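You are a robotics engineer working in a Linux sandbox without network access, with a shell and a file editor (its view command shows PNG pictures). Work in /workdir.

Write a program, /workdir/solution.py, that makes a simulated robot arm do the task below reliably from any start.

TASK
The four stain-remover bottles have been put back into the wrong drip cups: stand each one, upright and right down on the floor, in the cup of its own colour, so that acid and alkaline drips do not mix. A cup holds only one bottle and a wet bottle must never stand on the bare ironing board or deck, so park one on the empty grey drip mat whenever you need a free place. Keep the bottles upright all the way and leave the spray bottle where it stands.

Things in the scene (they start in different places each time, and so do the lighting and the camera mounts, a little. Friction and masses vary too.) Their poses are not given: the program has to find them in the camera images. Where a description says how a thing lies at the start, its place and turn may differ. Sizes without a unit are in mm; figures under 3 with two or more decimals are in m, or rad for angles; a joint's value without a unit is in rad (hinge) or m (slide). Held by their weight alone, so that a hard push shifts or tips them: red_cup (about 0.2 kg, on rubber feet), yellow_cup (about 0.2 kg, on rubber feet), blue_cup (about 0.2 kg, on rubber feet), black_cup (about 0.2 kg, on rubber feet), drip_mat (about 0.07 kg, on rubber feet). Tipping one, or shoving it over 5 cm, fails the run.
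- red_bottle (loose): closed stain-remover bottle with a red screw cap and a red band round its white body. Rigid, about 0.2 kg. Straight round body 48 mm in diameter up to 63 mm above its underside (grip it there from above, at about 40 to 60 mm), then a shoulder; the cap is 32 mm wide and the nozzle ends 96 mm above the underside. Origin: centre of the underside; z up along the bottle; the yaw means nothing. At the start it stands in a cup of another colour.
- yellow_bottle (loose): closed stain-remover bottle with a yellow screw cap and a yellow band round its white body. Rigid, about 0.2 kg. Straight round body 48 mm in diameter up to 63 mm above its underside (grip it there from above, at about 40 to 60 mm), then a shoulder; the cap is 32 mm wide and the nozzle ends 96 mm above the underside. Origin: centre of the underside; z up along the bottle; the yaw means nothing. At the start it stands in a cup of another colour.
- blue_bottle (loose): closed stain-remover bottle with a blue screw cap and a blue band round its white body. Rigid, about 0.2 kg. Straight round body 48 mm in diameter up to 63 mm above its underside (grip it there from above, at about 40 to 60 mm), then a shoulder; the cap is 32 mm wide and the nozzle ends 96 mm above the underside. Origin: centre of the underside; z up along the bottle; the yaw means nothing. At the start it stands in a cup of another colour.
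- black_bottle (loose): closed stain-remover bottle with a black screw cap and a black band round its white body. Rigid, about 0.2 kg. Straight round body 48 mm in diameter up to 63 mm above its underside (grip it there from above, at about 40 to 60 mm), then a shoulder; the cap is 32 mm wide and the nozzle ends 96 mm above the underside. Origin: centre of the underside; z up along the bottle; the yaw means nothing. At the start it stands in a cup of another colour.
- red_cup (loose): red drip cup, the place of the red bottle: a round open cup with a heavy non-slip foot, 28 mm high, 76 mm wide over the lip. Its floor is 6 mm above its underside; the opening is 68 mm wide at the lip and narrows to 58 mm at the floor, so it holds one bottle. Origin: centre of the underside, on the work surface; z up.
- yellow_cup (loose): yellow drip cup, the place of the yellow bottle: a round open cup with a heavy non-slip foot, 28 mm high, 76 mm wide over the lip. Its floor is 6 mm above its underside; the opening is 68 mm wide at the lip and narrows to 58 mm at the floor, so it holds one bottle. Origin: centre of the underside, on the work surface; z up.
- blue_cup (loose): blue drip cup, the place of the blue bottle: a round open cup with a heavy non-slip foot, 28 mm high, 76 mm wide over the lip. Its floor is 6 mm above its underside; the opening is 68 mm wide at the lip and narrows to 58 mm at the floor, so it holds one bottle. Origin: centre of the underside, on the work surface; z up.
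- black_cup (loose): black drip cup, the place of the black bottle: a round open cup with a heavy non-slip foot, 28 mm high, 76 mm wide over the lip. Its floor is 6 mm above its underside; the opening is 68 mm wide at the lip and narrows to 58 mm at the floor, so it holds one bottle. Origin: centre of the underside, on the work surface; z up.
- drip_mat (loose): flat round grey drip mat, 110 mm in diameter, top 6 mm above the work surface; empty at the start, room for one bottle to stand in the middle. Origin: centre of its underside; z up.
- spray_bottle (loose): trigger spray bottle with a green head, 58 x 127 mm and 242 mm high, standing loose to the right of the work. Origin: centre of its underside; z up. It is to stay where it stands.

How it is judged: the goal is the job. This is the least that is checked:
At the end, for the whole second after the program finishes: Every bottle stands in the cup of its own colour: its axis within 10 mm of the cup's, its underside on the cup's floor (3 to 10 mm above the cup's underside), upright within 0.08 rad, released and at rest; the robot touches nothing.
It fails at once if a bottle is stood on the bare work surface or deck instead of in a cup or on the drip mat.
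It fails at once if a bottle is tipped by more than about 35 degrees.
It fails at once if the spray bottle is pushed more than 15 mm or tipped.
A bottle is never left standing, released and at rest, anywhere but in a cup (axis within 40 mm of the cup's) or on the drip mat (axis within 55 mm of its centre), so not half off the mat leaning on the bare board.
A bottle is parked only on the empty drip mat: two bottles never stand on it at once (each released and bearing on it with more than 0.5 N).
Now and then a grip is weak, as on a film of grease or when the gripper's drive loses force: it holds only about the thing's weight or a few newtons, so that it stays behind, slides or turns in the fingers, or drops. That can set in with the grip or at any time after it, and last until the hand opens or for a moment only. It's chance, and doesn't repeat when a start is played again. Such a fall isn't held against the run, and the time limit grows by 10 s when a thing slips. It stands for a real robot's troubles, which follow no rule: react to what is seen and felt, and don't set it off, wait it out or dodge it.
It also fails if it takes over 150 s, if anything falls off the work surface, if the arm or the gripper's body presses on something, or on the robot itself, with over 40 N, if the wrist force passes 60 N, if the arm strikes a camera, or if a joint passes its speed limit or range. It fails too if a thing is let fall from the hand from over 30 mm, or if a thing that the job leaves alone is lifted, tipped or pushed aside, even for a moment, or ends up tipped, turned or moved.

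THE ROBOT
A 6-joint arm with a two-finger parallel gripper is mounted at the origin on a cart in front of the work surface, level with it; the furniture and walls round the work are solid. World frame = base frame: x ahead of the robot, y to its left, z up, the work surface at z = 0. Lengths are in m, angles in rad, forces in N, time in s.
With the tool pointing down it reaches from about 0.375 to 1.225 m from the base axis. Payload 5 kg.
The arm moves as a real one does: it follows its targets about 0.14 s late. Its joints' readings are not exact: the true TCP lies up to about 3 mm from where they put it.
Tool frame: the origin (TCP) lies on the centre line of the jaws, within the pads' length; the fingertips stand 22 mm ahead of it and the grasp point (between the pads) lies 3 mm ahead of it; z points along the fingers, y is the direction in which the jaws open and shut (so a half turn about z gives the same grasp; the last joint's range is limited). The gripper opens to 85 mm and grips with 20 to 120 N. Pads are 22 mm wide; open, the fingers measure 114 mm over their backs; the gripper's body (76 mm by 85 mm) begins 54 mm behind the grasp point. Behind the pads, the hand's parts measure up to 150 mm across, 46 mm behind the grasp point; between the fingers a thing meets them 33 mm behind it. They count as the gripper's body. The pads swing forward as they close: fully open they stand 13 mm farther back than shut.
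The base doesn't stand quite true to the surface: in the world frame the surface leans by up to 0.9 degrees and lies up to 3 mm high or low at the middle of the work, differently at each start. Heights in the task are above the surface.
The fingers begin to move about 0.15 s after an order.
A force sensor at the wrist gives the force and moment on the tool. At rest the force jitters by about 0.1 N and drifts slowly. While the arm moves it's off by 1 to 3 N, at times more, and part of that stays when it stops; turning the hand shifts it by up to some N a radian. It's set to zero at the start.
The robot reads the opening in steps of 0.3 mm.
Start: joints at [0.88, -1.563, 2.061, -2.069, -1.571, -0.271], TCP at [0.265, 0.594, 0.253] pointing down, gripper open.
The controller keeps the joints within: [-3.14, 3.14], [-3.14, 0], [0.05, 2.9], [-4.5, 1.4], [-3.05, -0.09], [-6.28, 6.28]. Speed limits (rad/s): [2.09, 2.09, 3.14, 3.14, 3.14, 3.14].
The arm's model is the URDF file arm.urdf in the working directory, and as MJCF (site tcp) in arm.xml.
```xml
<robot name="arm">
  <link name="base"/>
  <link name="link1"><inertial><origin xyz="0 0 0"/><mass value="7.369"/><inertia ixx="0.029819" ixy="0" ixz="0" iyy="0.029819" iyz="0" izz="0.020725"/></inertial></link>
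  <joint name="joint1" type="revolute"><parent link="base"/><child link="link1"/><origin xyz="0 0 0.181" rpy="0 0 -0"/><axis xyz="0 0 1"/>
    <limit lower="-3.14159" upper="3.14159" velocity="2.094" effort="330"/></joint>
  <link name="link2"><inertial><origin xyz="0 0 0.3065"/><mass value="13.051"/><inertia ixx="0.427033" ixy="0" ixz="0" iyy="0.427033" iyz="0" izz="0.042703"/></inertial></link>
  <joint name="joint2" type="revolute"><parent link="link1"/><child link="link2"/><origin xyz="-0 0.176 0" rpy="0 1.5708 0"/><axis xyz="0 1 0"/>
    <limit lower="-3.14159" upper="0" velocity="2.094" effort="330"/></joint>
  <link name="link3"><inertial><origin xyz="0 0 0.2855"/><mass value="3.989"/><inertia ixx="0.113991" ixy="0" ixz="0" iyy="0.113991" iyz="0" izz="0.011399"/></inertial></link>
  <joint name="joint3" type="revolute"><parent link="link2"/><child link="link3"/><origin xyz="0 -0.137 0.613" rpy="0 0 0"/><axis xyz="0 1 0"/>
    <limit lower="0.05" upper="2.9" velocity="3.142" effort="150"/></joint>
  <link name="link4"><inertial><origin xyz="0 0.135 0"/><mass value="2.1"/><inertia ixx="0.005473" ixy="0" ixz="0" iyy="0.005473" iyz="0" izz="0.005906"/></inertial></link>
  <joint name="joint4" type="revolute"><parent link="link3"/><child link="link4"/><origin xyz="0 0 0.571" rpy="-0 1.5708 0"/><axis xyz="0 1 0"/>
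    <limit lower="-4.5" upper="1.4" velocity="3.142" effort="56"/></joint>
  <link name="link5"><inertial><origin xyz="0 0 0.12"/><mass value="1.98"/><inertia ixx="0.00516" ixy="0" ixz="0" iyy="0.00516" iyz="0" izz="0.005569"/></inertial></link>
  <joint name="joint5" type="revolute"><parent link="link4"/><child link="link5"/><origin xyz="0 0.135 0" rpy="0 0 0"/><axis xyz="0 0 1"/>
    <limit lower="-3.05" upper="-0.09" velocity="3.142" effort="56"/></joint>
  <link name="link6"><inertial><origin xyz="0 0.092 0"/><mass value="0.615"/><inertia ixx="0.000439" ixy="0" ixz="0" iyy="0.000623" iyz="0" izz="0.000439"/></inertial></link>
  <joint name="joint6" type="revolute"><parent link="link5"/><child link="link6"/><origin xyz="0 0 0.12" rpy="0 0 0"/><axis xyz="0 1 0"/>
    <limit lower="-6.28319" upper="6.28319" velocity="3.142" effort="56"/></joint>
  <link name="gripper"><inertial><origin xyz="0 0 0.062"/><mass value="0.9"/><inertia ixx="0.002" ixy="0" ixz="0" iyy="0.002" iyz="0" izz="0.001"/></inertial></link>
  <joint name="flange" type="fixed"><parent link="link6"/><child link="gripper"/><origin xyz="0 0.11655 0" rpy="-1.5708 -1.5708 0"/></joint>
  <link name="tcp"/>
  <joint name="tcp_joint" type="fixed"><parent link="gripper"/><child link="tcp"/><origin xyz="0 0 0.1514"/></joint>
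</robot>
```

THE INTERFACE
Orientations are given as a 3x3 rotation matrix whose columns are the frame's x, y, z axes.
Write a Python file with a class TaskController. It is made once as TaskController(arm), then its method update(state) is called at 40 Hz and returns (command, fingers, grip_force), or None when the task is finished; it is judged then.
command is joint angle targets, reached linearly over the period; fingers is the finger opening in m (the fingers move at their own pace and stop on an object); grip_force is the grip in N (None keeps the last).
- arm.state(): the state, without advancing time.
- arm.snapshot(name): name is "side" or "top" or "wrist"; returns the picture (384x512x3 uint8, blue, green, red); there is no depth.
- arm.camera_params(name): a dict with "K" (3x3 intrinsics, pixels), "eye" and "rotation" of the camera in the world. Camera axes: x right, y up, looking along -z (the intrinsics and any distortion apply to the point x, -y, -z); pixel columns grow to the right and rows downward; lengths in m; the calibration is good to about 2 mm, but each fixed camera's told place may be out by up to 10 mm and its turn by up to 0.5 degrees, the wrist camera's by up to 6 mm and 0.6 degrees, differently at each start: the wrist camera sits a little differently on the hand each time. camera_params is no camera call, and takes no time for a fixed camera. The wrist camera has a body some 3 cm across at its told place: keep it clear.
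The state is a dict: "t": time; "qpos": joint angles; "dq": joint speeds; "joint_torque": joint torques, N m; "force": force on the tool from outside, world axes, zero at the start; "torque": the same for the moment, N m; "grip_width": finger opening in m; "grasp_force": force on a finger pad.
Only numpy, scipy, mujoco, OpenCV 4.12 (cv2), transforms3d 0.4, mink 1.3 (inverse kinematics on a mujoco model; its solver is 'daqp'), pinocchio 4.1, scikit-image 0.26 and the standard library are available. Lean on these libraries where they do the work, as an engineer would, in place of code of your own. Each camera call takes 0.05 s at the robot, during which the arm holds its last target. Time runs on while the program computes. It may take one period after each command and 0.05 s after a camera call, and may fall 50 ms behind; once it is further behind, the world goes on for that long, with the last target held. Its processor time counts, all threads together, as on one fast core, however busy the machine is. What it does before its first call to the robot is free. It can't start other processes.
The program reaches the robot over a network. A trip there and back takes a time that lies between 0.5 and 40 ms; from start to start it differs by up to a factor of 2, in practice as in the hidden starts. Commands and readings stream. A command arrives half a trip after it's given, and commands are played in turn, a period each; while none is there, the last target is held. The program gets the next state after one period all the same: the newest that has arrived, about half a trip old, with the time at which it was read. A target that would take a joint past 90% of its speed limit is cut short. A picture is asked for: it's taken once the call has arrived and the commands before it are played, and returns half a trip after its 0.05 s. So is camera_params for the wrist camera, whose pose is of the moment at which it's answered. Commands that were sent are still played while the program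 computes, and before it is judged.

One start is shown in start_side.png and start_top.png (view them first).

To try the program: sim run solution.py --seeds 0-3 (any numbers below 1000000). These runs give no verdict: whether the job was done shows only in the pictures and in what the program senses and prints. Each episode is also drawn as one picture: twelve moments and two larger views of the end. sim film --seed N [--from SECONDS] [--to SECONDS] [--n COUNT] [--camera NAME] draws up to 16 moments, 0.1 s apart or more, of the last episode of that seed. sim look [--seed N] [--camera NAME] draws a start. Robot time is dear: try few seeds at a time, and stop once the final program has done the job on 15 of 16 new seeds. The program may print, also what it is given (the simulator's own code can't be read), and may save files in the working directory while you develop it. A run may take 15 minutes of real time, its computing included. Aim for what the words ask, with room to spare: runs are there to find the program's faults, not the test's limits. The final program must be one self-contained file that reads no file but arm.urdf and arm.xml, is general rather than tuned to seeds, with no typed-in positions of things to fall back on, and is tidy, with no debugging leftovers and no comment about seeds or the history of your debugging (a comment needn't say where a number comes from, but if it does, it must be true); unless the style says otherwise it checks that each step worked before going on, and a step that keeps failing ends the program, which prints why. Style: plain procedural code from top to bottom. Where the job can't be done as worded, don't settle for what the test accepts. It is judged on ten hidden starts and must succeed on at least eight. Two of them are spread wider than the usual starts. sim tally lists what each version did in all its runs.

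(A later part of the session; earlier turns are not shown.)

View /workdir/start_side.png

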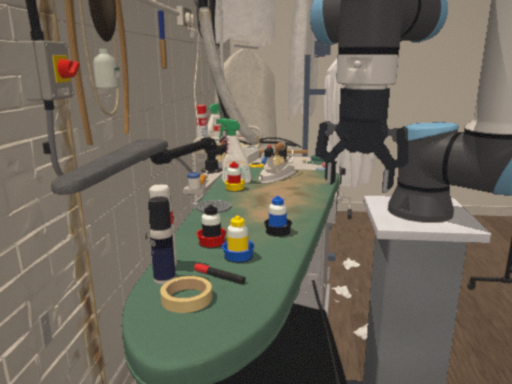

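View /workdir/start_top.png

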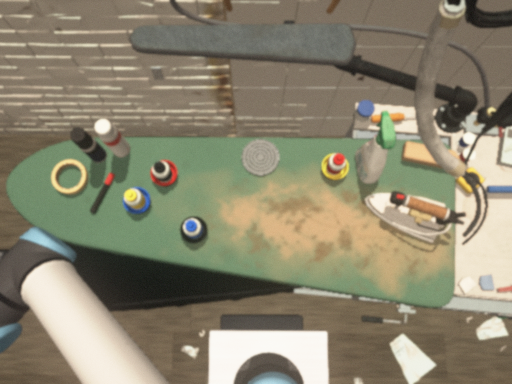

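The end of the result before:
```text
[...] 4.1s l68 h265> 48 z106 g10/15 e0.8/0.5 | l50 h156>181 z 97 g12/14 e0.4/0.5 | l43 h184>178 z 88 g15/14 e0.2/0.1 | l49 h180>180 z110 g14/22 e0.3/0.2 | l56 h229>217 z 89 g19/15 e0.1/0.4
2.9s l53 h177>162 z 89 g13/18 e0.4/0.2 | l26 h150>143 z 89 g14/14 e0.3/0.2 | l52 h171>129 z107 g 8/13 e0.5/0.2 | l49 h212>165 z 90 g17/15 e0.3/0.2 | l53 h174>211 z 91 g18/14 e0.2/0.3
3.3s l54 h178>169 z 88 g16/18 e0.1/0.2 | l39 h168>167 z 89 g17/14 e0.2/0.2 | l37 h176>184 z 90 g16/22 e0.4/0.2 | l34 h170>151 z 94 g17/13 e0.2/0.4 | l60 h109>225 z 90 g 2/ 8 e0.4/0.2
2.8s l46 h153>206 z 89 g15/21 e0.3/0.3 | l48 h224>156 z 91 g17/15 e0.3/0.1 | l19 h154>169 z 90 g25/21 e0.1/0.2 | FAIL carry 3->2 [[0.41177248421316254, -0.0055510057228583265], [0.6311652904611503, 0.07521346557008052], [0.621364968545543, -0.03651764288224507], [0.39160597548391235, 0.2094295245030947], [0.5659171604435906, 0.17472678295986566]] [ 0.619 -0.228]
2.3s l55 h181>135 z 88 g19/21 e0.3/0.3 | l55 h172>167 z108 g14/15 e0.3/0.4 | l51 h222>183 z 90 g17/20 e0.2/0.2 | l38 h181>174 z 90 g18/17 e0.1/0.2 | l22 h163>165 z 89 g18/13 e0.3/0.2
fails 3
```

```bash
cd /workdir; for s in $(seq 13 60); do p=$(sim look --seed $s --camera top | awk '{print $2}'); cp $p looks/top_$s.png; done; ls looks | wc -l
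python - <<'E'
import cv2,numpy as np
im=cv2.imread('p_top.png'); h=cv2.cvtColor(im,cv2.COLOR_BGR2HSV)
for n,u,v in [('board',140,160),('board',250,150),('stain',300,215),('stain',240,205),('darkstain',290,197),('mat',290,160),('mat',296,167),('redcup',180,241),('yelcup',216,205),('bluecup',331,234),('blackcup',181,159),('redcap',214,188),('yelcap',337,218),('bluecap',178,140),('blackcap',178,226),('head',373,132),('tape',64,157),('shadow',336,165)]: print(n,im[v,u],h[v,u])
ims=[cv2.imread(f'looks/top_{i}.png')[110:290,40:420] for i in range(13,61)]
cv2.imwrite('m.png',np.vstack([np.hstack(ims[i:i+5]) for i in range(0,40,5)]))
E
```

View /workdir/m.png

```text
60
board [120 156 126] [ 55  59 156]
board [118 154 123] [ 56  60 154]
stain [122 171 206] [ 18 104 206]
stain [141 189 226] [ 17  96 226]
darkstain [101 144 165] [ 20  99 165]
mat [150 161 169] [ 17  29 169]
mat [165 178 185] [ 20  28 185]
redcup [ 48  57 229] [  1 202 229]
yelcup [ 88 230 244] [ 27 163 244]
bluecup [199 109  56] [109 183 199]
blackcup [30 34 31] [53 30 34]
redcap [ 57  64 248] [  1 196 248]
yelcap [120 253 254] [ 30 135 254]
bluecap [197 103  49] [109 192 197]
blackcap [33 36 37] [23 28 37]
head [164 229 173] [ 56  72 229]
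tape [168 233 249] [ 24  83 249]
shadow [67 88 84] [36 61 88]
```

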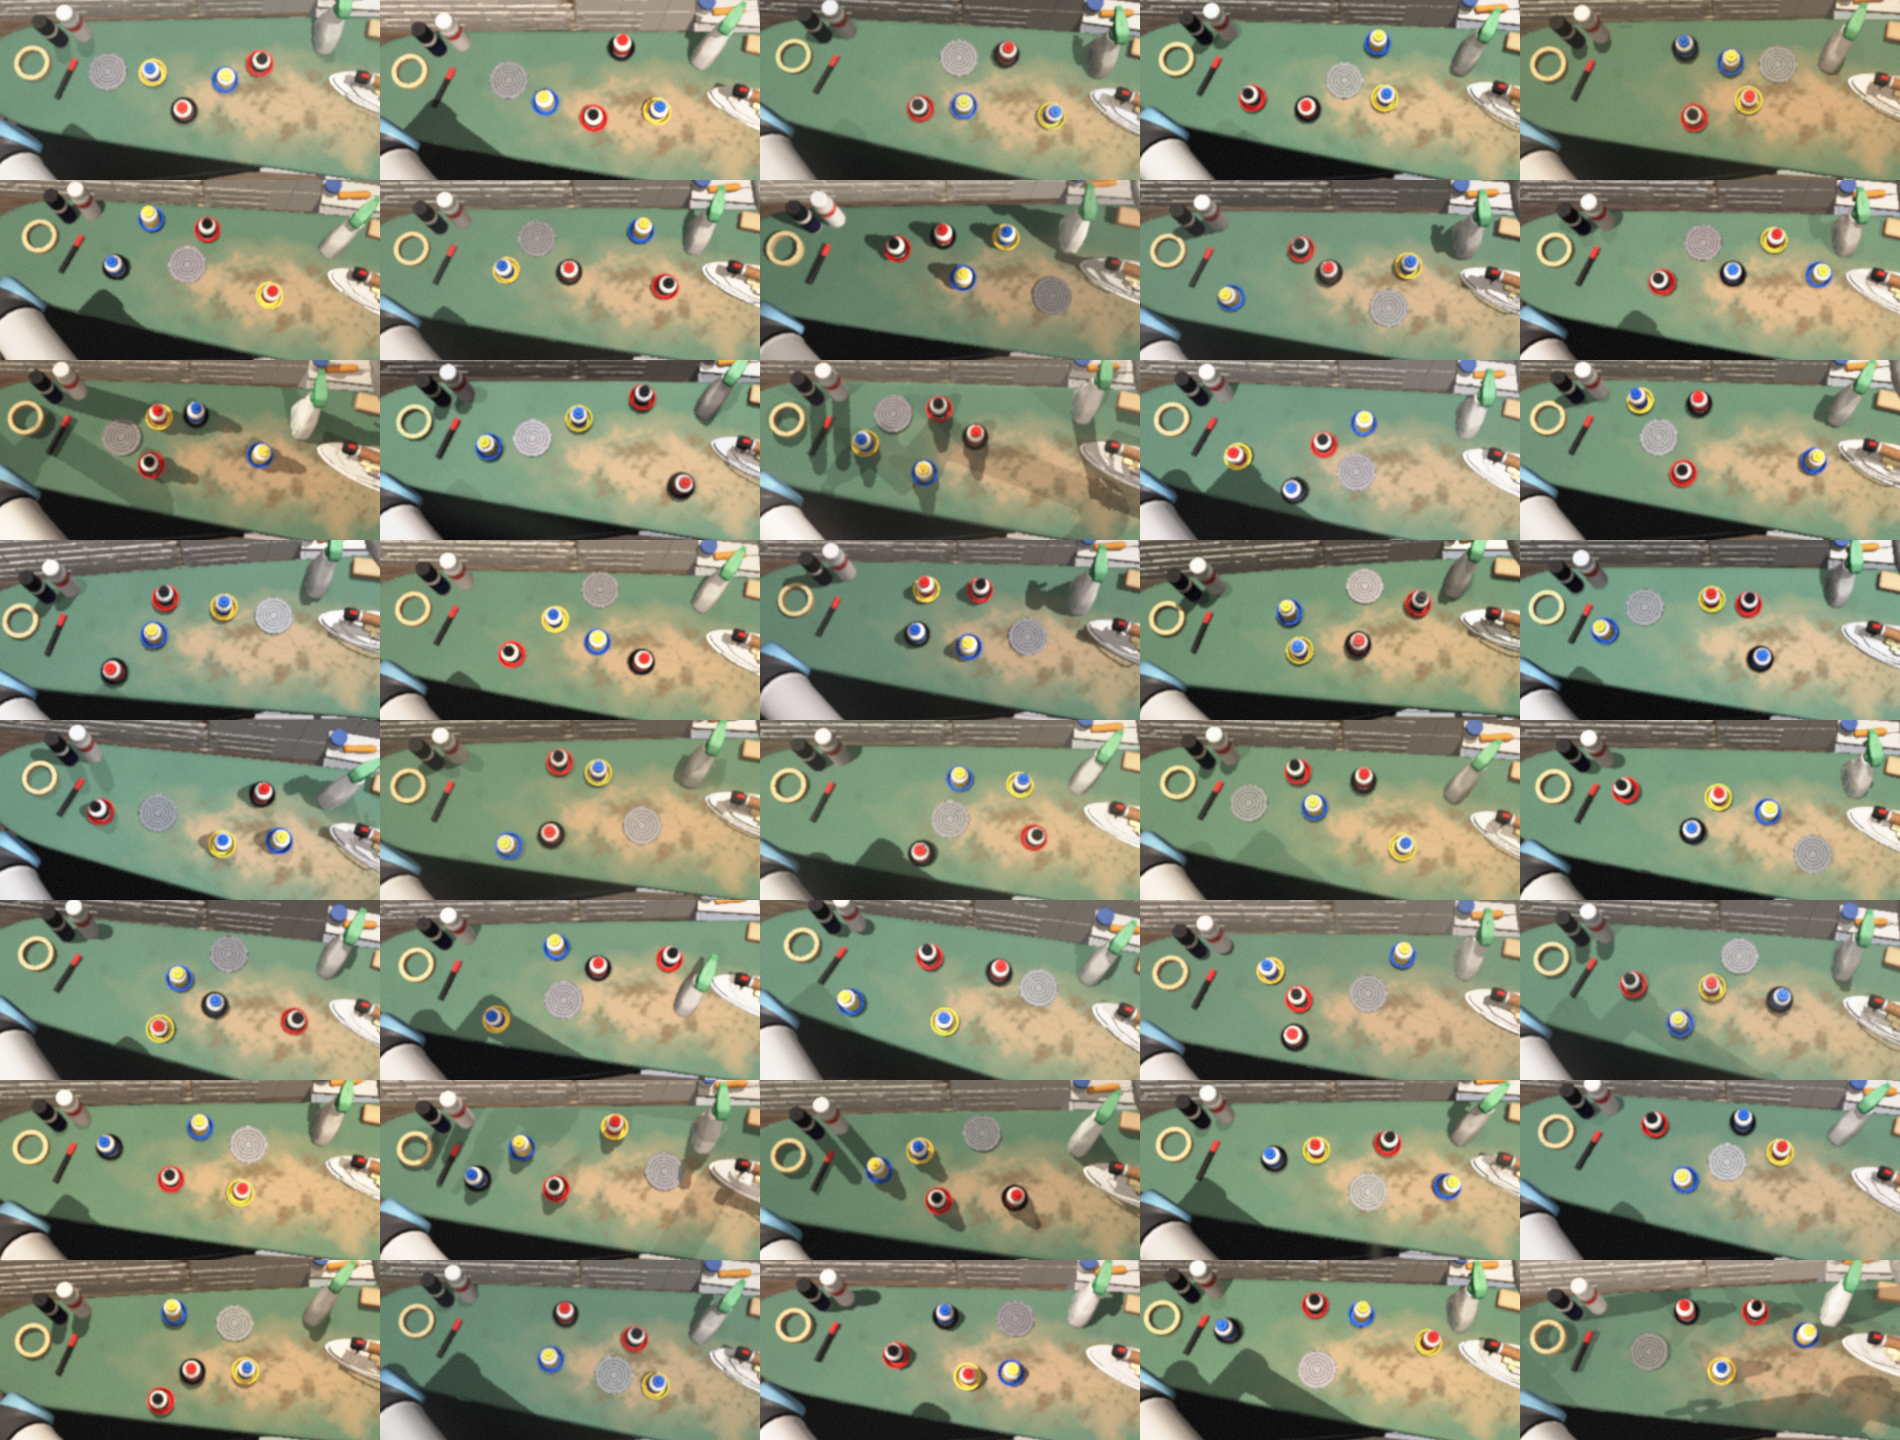

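```bash
cd /workdir; cat > part_see.py <<'E'


# ---------------------------------------------------------------- seeing
# A camera is (K, eye, rotation), as the robot tells them.

def project(camera, points):
    K, eye, rotation = camera
    local = (points - eye) @ rotation * (1, -1, -1)
    return local[..., :2] / np.maximum(local[..., 2:], 1e-3) @ K[:2, :2].T + K[:2, 2]


def back_project(camera, pixels, z):
    """Where the pixels' rays reach height z."""
    K, eye, rotation = camera
    flat = (pixels - K[:2, 2]) / K.diagonal()[:2]
    rays = np.concatenate([flat * (1, -1), -np.ones_like(flat[..., :1])], -1) @ rotation.T
    return eye + rays * (z - eye[2]) / rays[..., 2:]


def sample(shade, pixels):
    """Values of a picture at the pixels; NaN outside it."""
    grid = pixels.reshape(-1, pixels.shape[-2], 2).astype(np.float32)
    return cv2.remap(shade, grid, None, cv2.INTER_LINEAR, borderValue=np.nan).reshape(pixels.shape[:-1])


def shades(picture):
    """How much each pixel looks like each thing's colour."""
    b, g, r = cv2.split(picture.astype(np.float32) + 4)
    bright = np.maximum(np.maximum(r, g), b)
    green = g - np.maximum(r, b)
    board = green > 0.08 * g
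    board_light = np.median(bright[board]) if board.mean() > 0.02 else np.median(bright)

    def ramp(value, low, high):
        return np.clip((value - low) / (high - low), 0, 1)

    return {"red": ramp((r - np.maximum(g, b)) / bright, 0.25, 0.6),
            "yellow": ramp((np.minimum(r, g) - b - np.abs(r - g) / 2) / bright, 0.2, 0.45),
            "blue": ramp((b - np.maximum(r, g)) / bright, 0.05, 0.35),
            "black": ramp(bright / board_light, 0.75, 0.3) * ramp(green / g, 0.2, 0.06),
            "mat": np.clip(5 * np.log(b / g), -3, 0.6),
            "green": green / np.median(green[board]) if board.any() else 0 * green}


def ring(radius, count=32):
    angle = np.arange(count) * 2 * np.pi / count
    return radius * np.stack([np.cos(angle), np.sin(angle), 0 * angle], -1)


def outline_contrast(shade, camera, centres, radius, width):
    """Shade just inside a level circle less the shade just outside it, all the way round."""
    inside, outside = (sample(shade, project(camera, centres[:, None] + ring(radius + step))) for step in (-width, width))
    return np.nan_to_num(inside - outside)


def find_spray_bottle(shade, camera):
    """Keep-out capsules under the spray bottle's bright green head."""
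    mask = cv2.morphologyEx((cv2.blur(shade["green"], (3, 3)) > 1.5).astype(np.uint8), cv2.MORPH_OPEN, np.ones((3, 3)))
    count, labels = cv2.connectedComponents(mask)
    best = None
    for label in range(1, count):
        points = back_project(camera, np.argwhere(labels == label)[:, ::-1].astype(float), SPRAY_HEAD_TOP)[:, :2]
        if points[:, 1].mean() < 0 and 40 < len(points) < 900 and (best is None or len(points) > len(best)):
            best = points
    if best is None:
        return None
    middle = best.mean(0)
    along = np.linalg.svd(best - middle, full_matrices=False)[2][0]
    return [((*(middle + step * along), 0.0), (*(middle + step * along), 0.225), 0.042) for step in (-0.045, 0, 0.045)]


def find_layout(picture, camera):
    """From the top picture: where the cups and the mat are, and which bottle is in which cup."""
    shade = shades(picture)
    grid = np.stack(np.meshgrid(np.arange(0.28, BOARD_EDGE_X, 0.004), np.arange(-0.33, 0.52, 0.004)), -1).reshape(-1, 2)

    def at(z):
        return np.c_[grid, np.full(len(grid), z)]

    def cap_score(colour, xy):
        centres = (np.c_[xy, np.full(len(xy), CAP_TOP)][:, None] + np.r_[ring(0.004, 8), ring(0, 1)]).reshape(-1, 3)
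        return outline_contrast(shade[colour], camera, centres, CAP_RADIUS, 0.005).mean(1).reshape(len(xy), -1).max(1)

    places, caps, scores = {}, {}, {}
    for colour in COLOURS:
        lip = outline_contrast(shade[colour], camera, at(LIP_TOP), LIP_RADIUS, 0.004).mean(1)
        near = np.argsort(lip)[-400:]
        cap = np.array([cap_score(other, grid[near]) * (other != colour) for other in COLOURS])
        best = np.argmax(lip[near] * cap.max(0))
        places[colour], caps[colour], scores[colour] = grid[near[best]], cap[:, best], (lip[near[best]], cap[:, best].max())
    rim = np.minimum(outline_contrast(shade["mat"], camera, at(FLOOR_TOP), MAT_RADIUS, 0.006), 0.6).mean(1)
    for xy in places.values():
        rim[np.linalg.norm(grid - xy, axis=1) < 0.08] = 0
    places["mat"], scores["mat"] = grid[np.argmax(rim)], (rim.max(),)
    holds = {cup: COLOURS[np.argmax(caps[cup])] for cup in COLOURS}
    return places, holds, find_spray_bottle(shade, camera), scores
E
cat part_plan.py part_see.py > dev.py
cat > ttop.py <<'E'
import sys,time,importlib,pickle,os
S=importlib.import_module(sys.argv[1]); globals().update(vars(S))
np.set_printoptions(precision=3,suppress=True,linewidth=200)
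cam=(np.array([[472.4478,0,247.8237],[0,472.4478,199.815],[0,0,1]]),np.array([0.2627, 0.0693, 1.3243]),np.array([[-0.0189,0.9863,-0.1638],[-0.9998,-0.0183,0.0049],[0.0018,0.1638,0.9865]]))
ref=cv2.imread('looks/top_1.png'); sift=cv2.SIFT_create(contrastThreshold=.01)
mask=np.zeros((384,512),np.uint8); mask[125:300]=255; mask[125:250,130:350]=0; mask[225:,:130]=0; mask[200:270,220:360]=255
k0,d0=sift.detectAndCompute(ref,mask)
out=[];L={}
for i in range(1,61):
    im=cv2.imread(f'looks/top_{i}.png'); k,d=sift.detectAndCompute(im,None)
    m=[a for a,b in cv2.BFMatcher().knnMatch(d0,d,k=2) if a.distance<.8*b.distance]
    H,_=cv2.estimateAffinePartial2D(np.float32([k[a.trainIdx].pt for a in m]),np.float32([k0[a.queryIdx].pt for a in m]))
    im=cv2.warpAffine(im,H,(512,384),flags=cv2.INTER_CUBIC)
    t=time.process_time(); places,holds,spray,*sc=find_layout(im,cam)
    print(i,'%.2f'%(time.process_time()-t),len(set(holds.values()))==4,spray is not None,{k:np.round(np.array(v,float),2).tolist() for k,v in sc[0].items()} if sc else '')
    L[i]=(places,holds,spray)
    for n,p in places.items():
        cv2.polylines(im,[project(cam,np.r_[p[:2],.02]+ring(.06)).astype(np.int32)],True,(255,255,255)); u=project(cam,np.r_[p[:2],.02]).astype(int); cv2.putText(im,n[:3]+':'+holds.get(n,'')[:3],(u[0]-25,u[1]+28),0,.4,(255,0,255))
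    for a,b,r in spray or []: cv2.polylines(im,[project(cam,np.array(b)+ring(r)).astype(np.int32)],True,(0,0,255))
    out.append(im[90:270,100:420])
cv2.imwrite('m.png',np.vstack([np.hstack(out[i:i+6]) for i in range(0,60,6)])); pickle.dump(L,open('d1/layouts.pk','wb'))
P=np.array([p[:2] for l in L.values() for p in l[0].values()]); print(P.min(0),P.max(0))
E
OMP_NUM_THREADS=1 python ttop.py dev
```

View /workdir/m.png

```text
1 0.70 True True {'red': [0.92, 0.83], 'yellow': [0.58, 0.99], 'blue': [0.75, 1.0], 'black': [0.52, 0.98], 'mat': [0.6]}
2 0.72 True True {'red': [0.74, 0.81], 'yellow': [0.54, 0.99], 'blue': [0.82, 0.99], 'black': [0.7, 1.0], 'mat': [0.6]}
3 0.71 True True {'red': [0.9, 0.37], 'yellow': [0.77, 0.96], 'blue': [0.87, 0.98], 'black': [0.58, 0.99], 'mat': [0.6]}
4 0.68 True True {'red': [0.91, 0.71], 'yellow': [0.72, 0.96], 'blue': [0.73, 1.0], 'black': [0.55, 0.98], 'mat': [0.6]}
5 0.71 True True {'red': [0.81, 0.71], 'yellow': [0.7, 0.99], 'blue': [0.74, 0.99], 'black': [0.61, 0.91], 'mat': [0.6]}
6 0.68 True True {'red': [0.82, 0.4], 'yellow': [0.73, 0.91], 'blue': [0.71, 0.98], 'black': [0.46, 0.99], 'mat': [0.6]}
7 0.71 True True {'red': [0.86, 0.68], 'yellow': [0.65, 0.95], 'blue': [0.66, 0.98], 'black': [0.6, 0.97], 'mat': [0.6]}
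8 0.70 True True {'red': [0.86, 0.66], 'yellow': [0.71, 0.99], 'blue': [0.64, 0.99], 'black': [0.73, 0.98], 'mat': [0.6]}
9 0.66 True True {'red': [0.77, 0.76], 'yellow': [0.64, 0.98], 'blue': [0.9, 0.95], 'black': [0.54, 0.98], 'mat': [0.6]}
10 0.65 True True {'red': [0.84, 0.49], 'yellow': [0.66, 0.97], 'blue': [0.68, 0.99], 'black': [0.45, 0.96], 'mat': [0.6]}
11 0.71 True True {'red': [0.74, 0.79], 'yellow': [0.76, 0.98], 'blue': [0.9, 0.99], 'black': [0.59, 1.0], 'mat': [0.6]}
12 0.70 True True {'red': [0.7, 0.84], 'yellow': [0.65, 0.95], 'blue': [0.75, 0.98], 'black': [0.59, 0.98], 'mat': [0.6]}
13 0.66 True True {'red': [0.79, 0.47], 'yellow': [0.75, 0.96], 'blue': [0.77, 0.95], 'black': [0.5, 0.9], 'mat': [0.6]}
14 0.64 True True {'red': [0.89, 0.65], 'yellow': [0.71, 0.99], 'blue': [0.8, 0.99], 'black': [0.53, 0.98], 'mat': [0.6]}
15 0.64 True True {'red': [0.78, 0.43], 'yellow': [0.68, 0.97], 'blue': [0.85, 0.96], 'black': [0.46, 0.99], 'mat': [0.6]}
16 0.69 True True {'red': [0.74, 0.84], 'yellow': [0.66, 0.98], 'blue': [0.69, 0.92], 'black': [0.66, 0.94], 'mat': [0.6]}
17 0.70 True True {'red': [0.82, 0.5], 'yellow': [0.79, 0.96], 'blue': [0.7, 1.0], 'black': [0.48, 0.97], 'mat': [0.6]}
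18 0.65 True True {'red': [0.82, 0.76], 'yellow': [0.8, 0.96], 'blue': [0.7, 0.98], 'black': [0.49, 0.99], 'mat': [0.6]}
19 0.63 True True {'red': [0.75, 0.68], 'yellow': [0.53, 0.99], 'blue': [0.64, 0.93], 'black': [0.51, 0.95], 'mat': [0.6]}
20 0.64 True True {'red': [0.71, 0.77], 'yellow': [0.48, 1.0], 'blue': [0.97, 0.96], 'black': [0.54, 0.99], 'mat': [0.6]}
21 0.64 True True {'red': [0.7, 0.61], 'yellow': [0.64, 0.99], 'blue': [0.72, 0.99], 'black': [0.48, 0.98], 'mat': [0.6]}
22 0.66 True True {'red': [0.77, 0.65], 'yellow': [0.66, 0.97], 'blue': [0.78, 0.99], 'black': [0.66, 0.98], 'mat': [0.6]}
23 0.63 True True {'red': [0.85, 0.73], 'yellow': [0.41, 0.99], 'blue': [0.79, 0.93], 'black': [0.5, 1.0], 'mat': [0.6]}
24 0.65 True True {'red': [0.68, 0.76], 'yellow': [0.71, 1.0], 'blue': [0.75, 0.99], 'black': [0.56, 0.98], 'mat': [0.6]}
25 0.65 True True {'red': [0.73, 0.69], 'yellow': [0.33, 0.99], 'blue': [0.75, 0.88], 'black': [0.49, 0.99], 'mat': [0.6]}
26 0.64 True True {'red': [0.75, 0.57], 'yellow': [0.64, 0.97], 'blue': [0.73, 0.98], 'black': [0.63, 0.98], 'mat': [0.6]}
27 0.62 True True {'red': [0.93, 0.78], 'yellow': [0.62, 0.97], 'blue': [0.75, 0.99], 'black': [0.49, 0.99], 'mat': [0.6]}
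28 0.61 True True {'red': [0.73, 0.79], 'yellow': [0.6, 0.99], 'blue': [0.79, 0.99], 'black': [0.64, 0.99], 'mat': [0.6]}
29 0.62 True True {'red': [0.91, 0.73], 'yellow': [0.6, 0.95], 'blue': [0.83, 0.96], 'black': [0.53, 0.97], 'mat': [0.6]}
30 0.63 True True {'red': [0.72, 0.75], 'yellow': [0.59, 0.98], 'blue': [0.93, 0.95], 'black': [0.51, 1.0], 'mat': [0.6]}
31 0.62 True True {'red': [0.7, 0.48], 'yellow': [0.63, 0.98], 'blue': [0.7, 1.0], 'black': [0.5, 0.93], 'mat': [0.6]}
32 0.62 True True {'red': [0.73, 0.84], 'yellow': [0.78, 0.97], 'blue': [0.74, 0.99], 'black': [0.61, 0.99], 'mat': [0.6]}
33 0.62 True True {'red': [0.73, 0.84], 'yellow': [0.76, 0.99], 'blue': [0.87, 0.98], 'black': [0.6, 1.0], 'mat': [0.6]}
34 0.66 True True {'red': [0.71, 0.63], 'yellow': [0.6, 0.97], 'blue': [0.83, 0.99], 'black': [0.56, 0.97], 'mat': [0.6]}
35 0.60 True True {'red': [0.81, 0.44], 'yellow': [0.58, 0.98], 'blue': [0.78, 1.0], 'black': [0.6, 0.99], 'mat': [0.6]}
36 0.63 True True {'red': [0.68, 0.73], 'yellow': [0.72, 0.98], 'blue': [0.76, 0.99], 'black': [0.47, 0.97], 'mat': [0.6]}
37 0.63 True True {'red': [0.69, 0.8], 'yellow': [0.82, 0.95], 'blue': [0.9, 0.98], 'black': [0.62, 0.98], 'mat': [0.6]}
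38 0.57 True True {'red': [0.86, 0.69], 'yellow': [0.93, 0.96], 'blue': [0.82, 0.99], 'black': [0.55, 0.97], 'mat': [0.6]}
39 0.63 True True {'red': [0.72, 0.75], 'yellow': [0.45, 1.0], 'blue': [0.71, 0.97], 'black': [0.6, 0.98], 'mat': [0.6]}
40 0.65 True True {'red': [0.71, 0.64], 'yellow': [0.89, 0.97], 'blue': [0.71, 0.99], 'black': [0.52, 0.98], 'mat': [0.6]}
41 0.60 True True {'red': [0.77, 0.45], 'yellow': [0.55, 0.98], 'blue': [0.71, 0.97], 'black': [0.68, 0.96], 'mat': [0.6]}
42 0.59 True True {'red': [0.68, 0.63], 'yellow': [0.73, 0.89], 'blue': [0.81, 0.98], 'black': [0.4, 0.96], 'mat': [0.6]}
43 0.61 True True {'red': [0.88, 0.59], 'yellow': [0.83, 0.98], 'blue': [0.75, 1.0], 'black': [0.55, 0.98], 'mat': [0.6]}
44 0.62 True True {'red': [0.8, 0.75], 'yellow': [0.51, 0.98], 'blue': [0.74, 0.99], 'black': [0.51, 1.0], 'mat': [0.6]}
45 0.59 True True {'red': [0.84, 0.8], 'yellow': [0.48, 0.98], 'blue': [0.72, 0.9], 'black': [0.62, 0.98], 'mat': [0.6]}
46 0.59 True True {'red': [0.68, 0.75], 'yellow': [0.68, 0.98], 'blue': [0.69, 1.0], 'black': [0.56, 1.0], 'mat': [0.6]}
47 0.60 True True {'red': [0.72, 0.85], 'yellow': [0.71, 0.95], 'blue': [0.83, 0.95], 'black': [0.56, 0.99], 'mat': [0.6]}
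48 0.60 True True {'red': [0.9, 0.65], 'yellow': [0.8, 0.96], 'blue': [0.71, 0.93], 'black': [0.62, 0.98], 'mat': [0.6]}
49 0.61 True True {'red': [0.77, 0.6], 'yellow': [0.68, 1.0], 'blue': [0.83, 0.97], 'black': [0.45, 0.99], 'mat': [0.6]}
50 0.64 True True {'red': [0.69, 0.82], 'yellow': [0.8, 0.99], 'blue': [0.96, 0.99], 'black': [0.51, 0.99], 'mat': [0.6]}
51 0.67 True True {'red': [0.75, 0.84], 'yellow': [0.65, 0.98], 'blue': [0.68, 0.99], 'black': [0.53, 1.0], 'mat': [0.6]}
52 0.64 True True {'red': [0.79, 0.64], 'yellow': [0.7, 0.99], 'blue': [0.75, 0.98], 'black': [0.49, 0.98], 'mat': [0.6]}
53 0.68 True True {'red': [0.9, 0.67], 'yellow': [0.67, 0.97], 'blue': [0.75, 0.92], 'black': [0.51, 0.99], 'mat': [0.6]}
54 0.65 True True {'red': [0.91, 0.32], 'yellow': [0.64, 0.95], 'blue': [0.62, 0.96], 'black': [0.44, 0.98], 'mat': [0.6]}
55 0.62 True True {'red': [0.71, 0.72], 'yellow': [0.63, 0.9], 'blue': [0.68, 0.88], 'black': [0.59, 0.98], 'mat': [0.6]}
56 0.65 True True {'red': [0.78, 0.83], 'yellow': [0.72, 0.99], 'blue': [0.85, 0.94], 'black': [0.53, 0.99], 'mat': [0.6]}
57 0.63 True True {'red': [0.73, 0.71], 'yellow': [0.81, 0.97], 'blue': [0.73, 0.84], 'black': [0.58, 0.96], 'mat': [0.6]}
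58 0.65 True True {'red': [0.79, 0.58], 'yellow': [0.53, 0.99], 'blue': [0.71, 0.99], 'black': [0.54, 0.97], 'mat': [0.6]}
59 0.63 True True {'red': [0.73, 0.66], 'yellow': [0.82, 0.98], 'blue': [0.66, 0.99], 'black': [0.6, 0.98], 'mat': [0.6]}
60 0.60 True True {'red': [0.83, 0.61], 'yellow': [0.62, 0.96], 'blue': [0.84, 0.98], 'black': [0.37, 0.97], 'mat': [0.6]}
[ 0.376 -0.19 ] [0.644 0.41 ]
```

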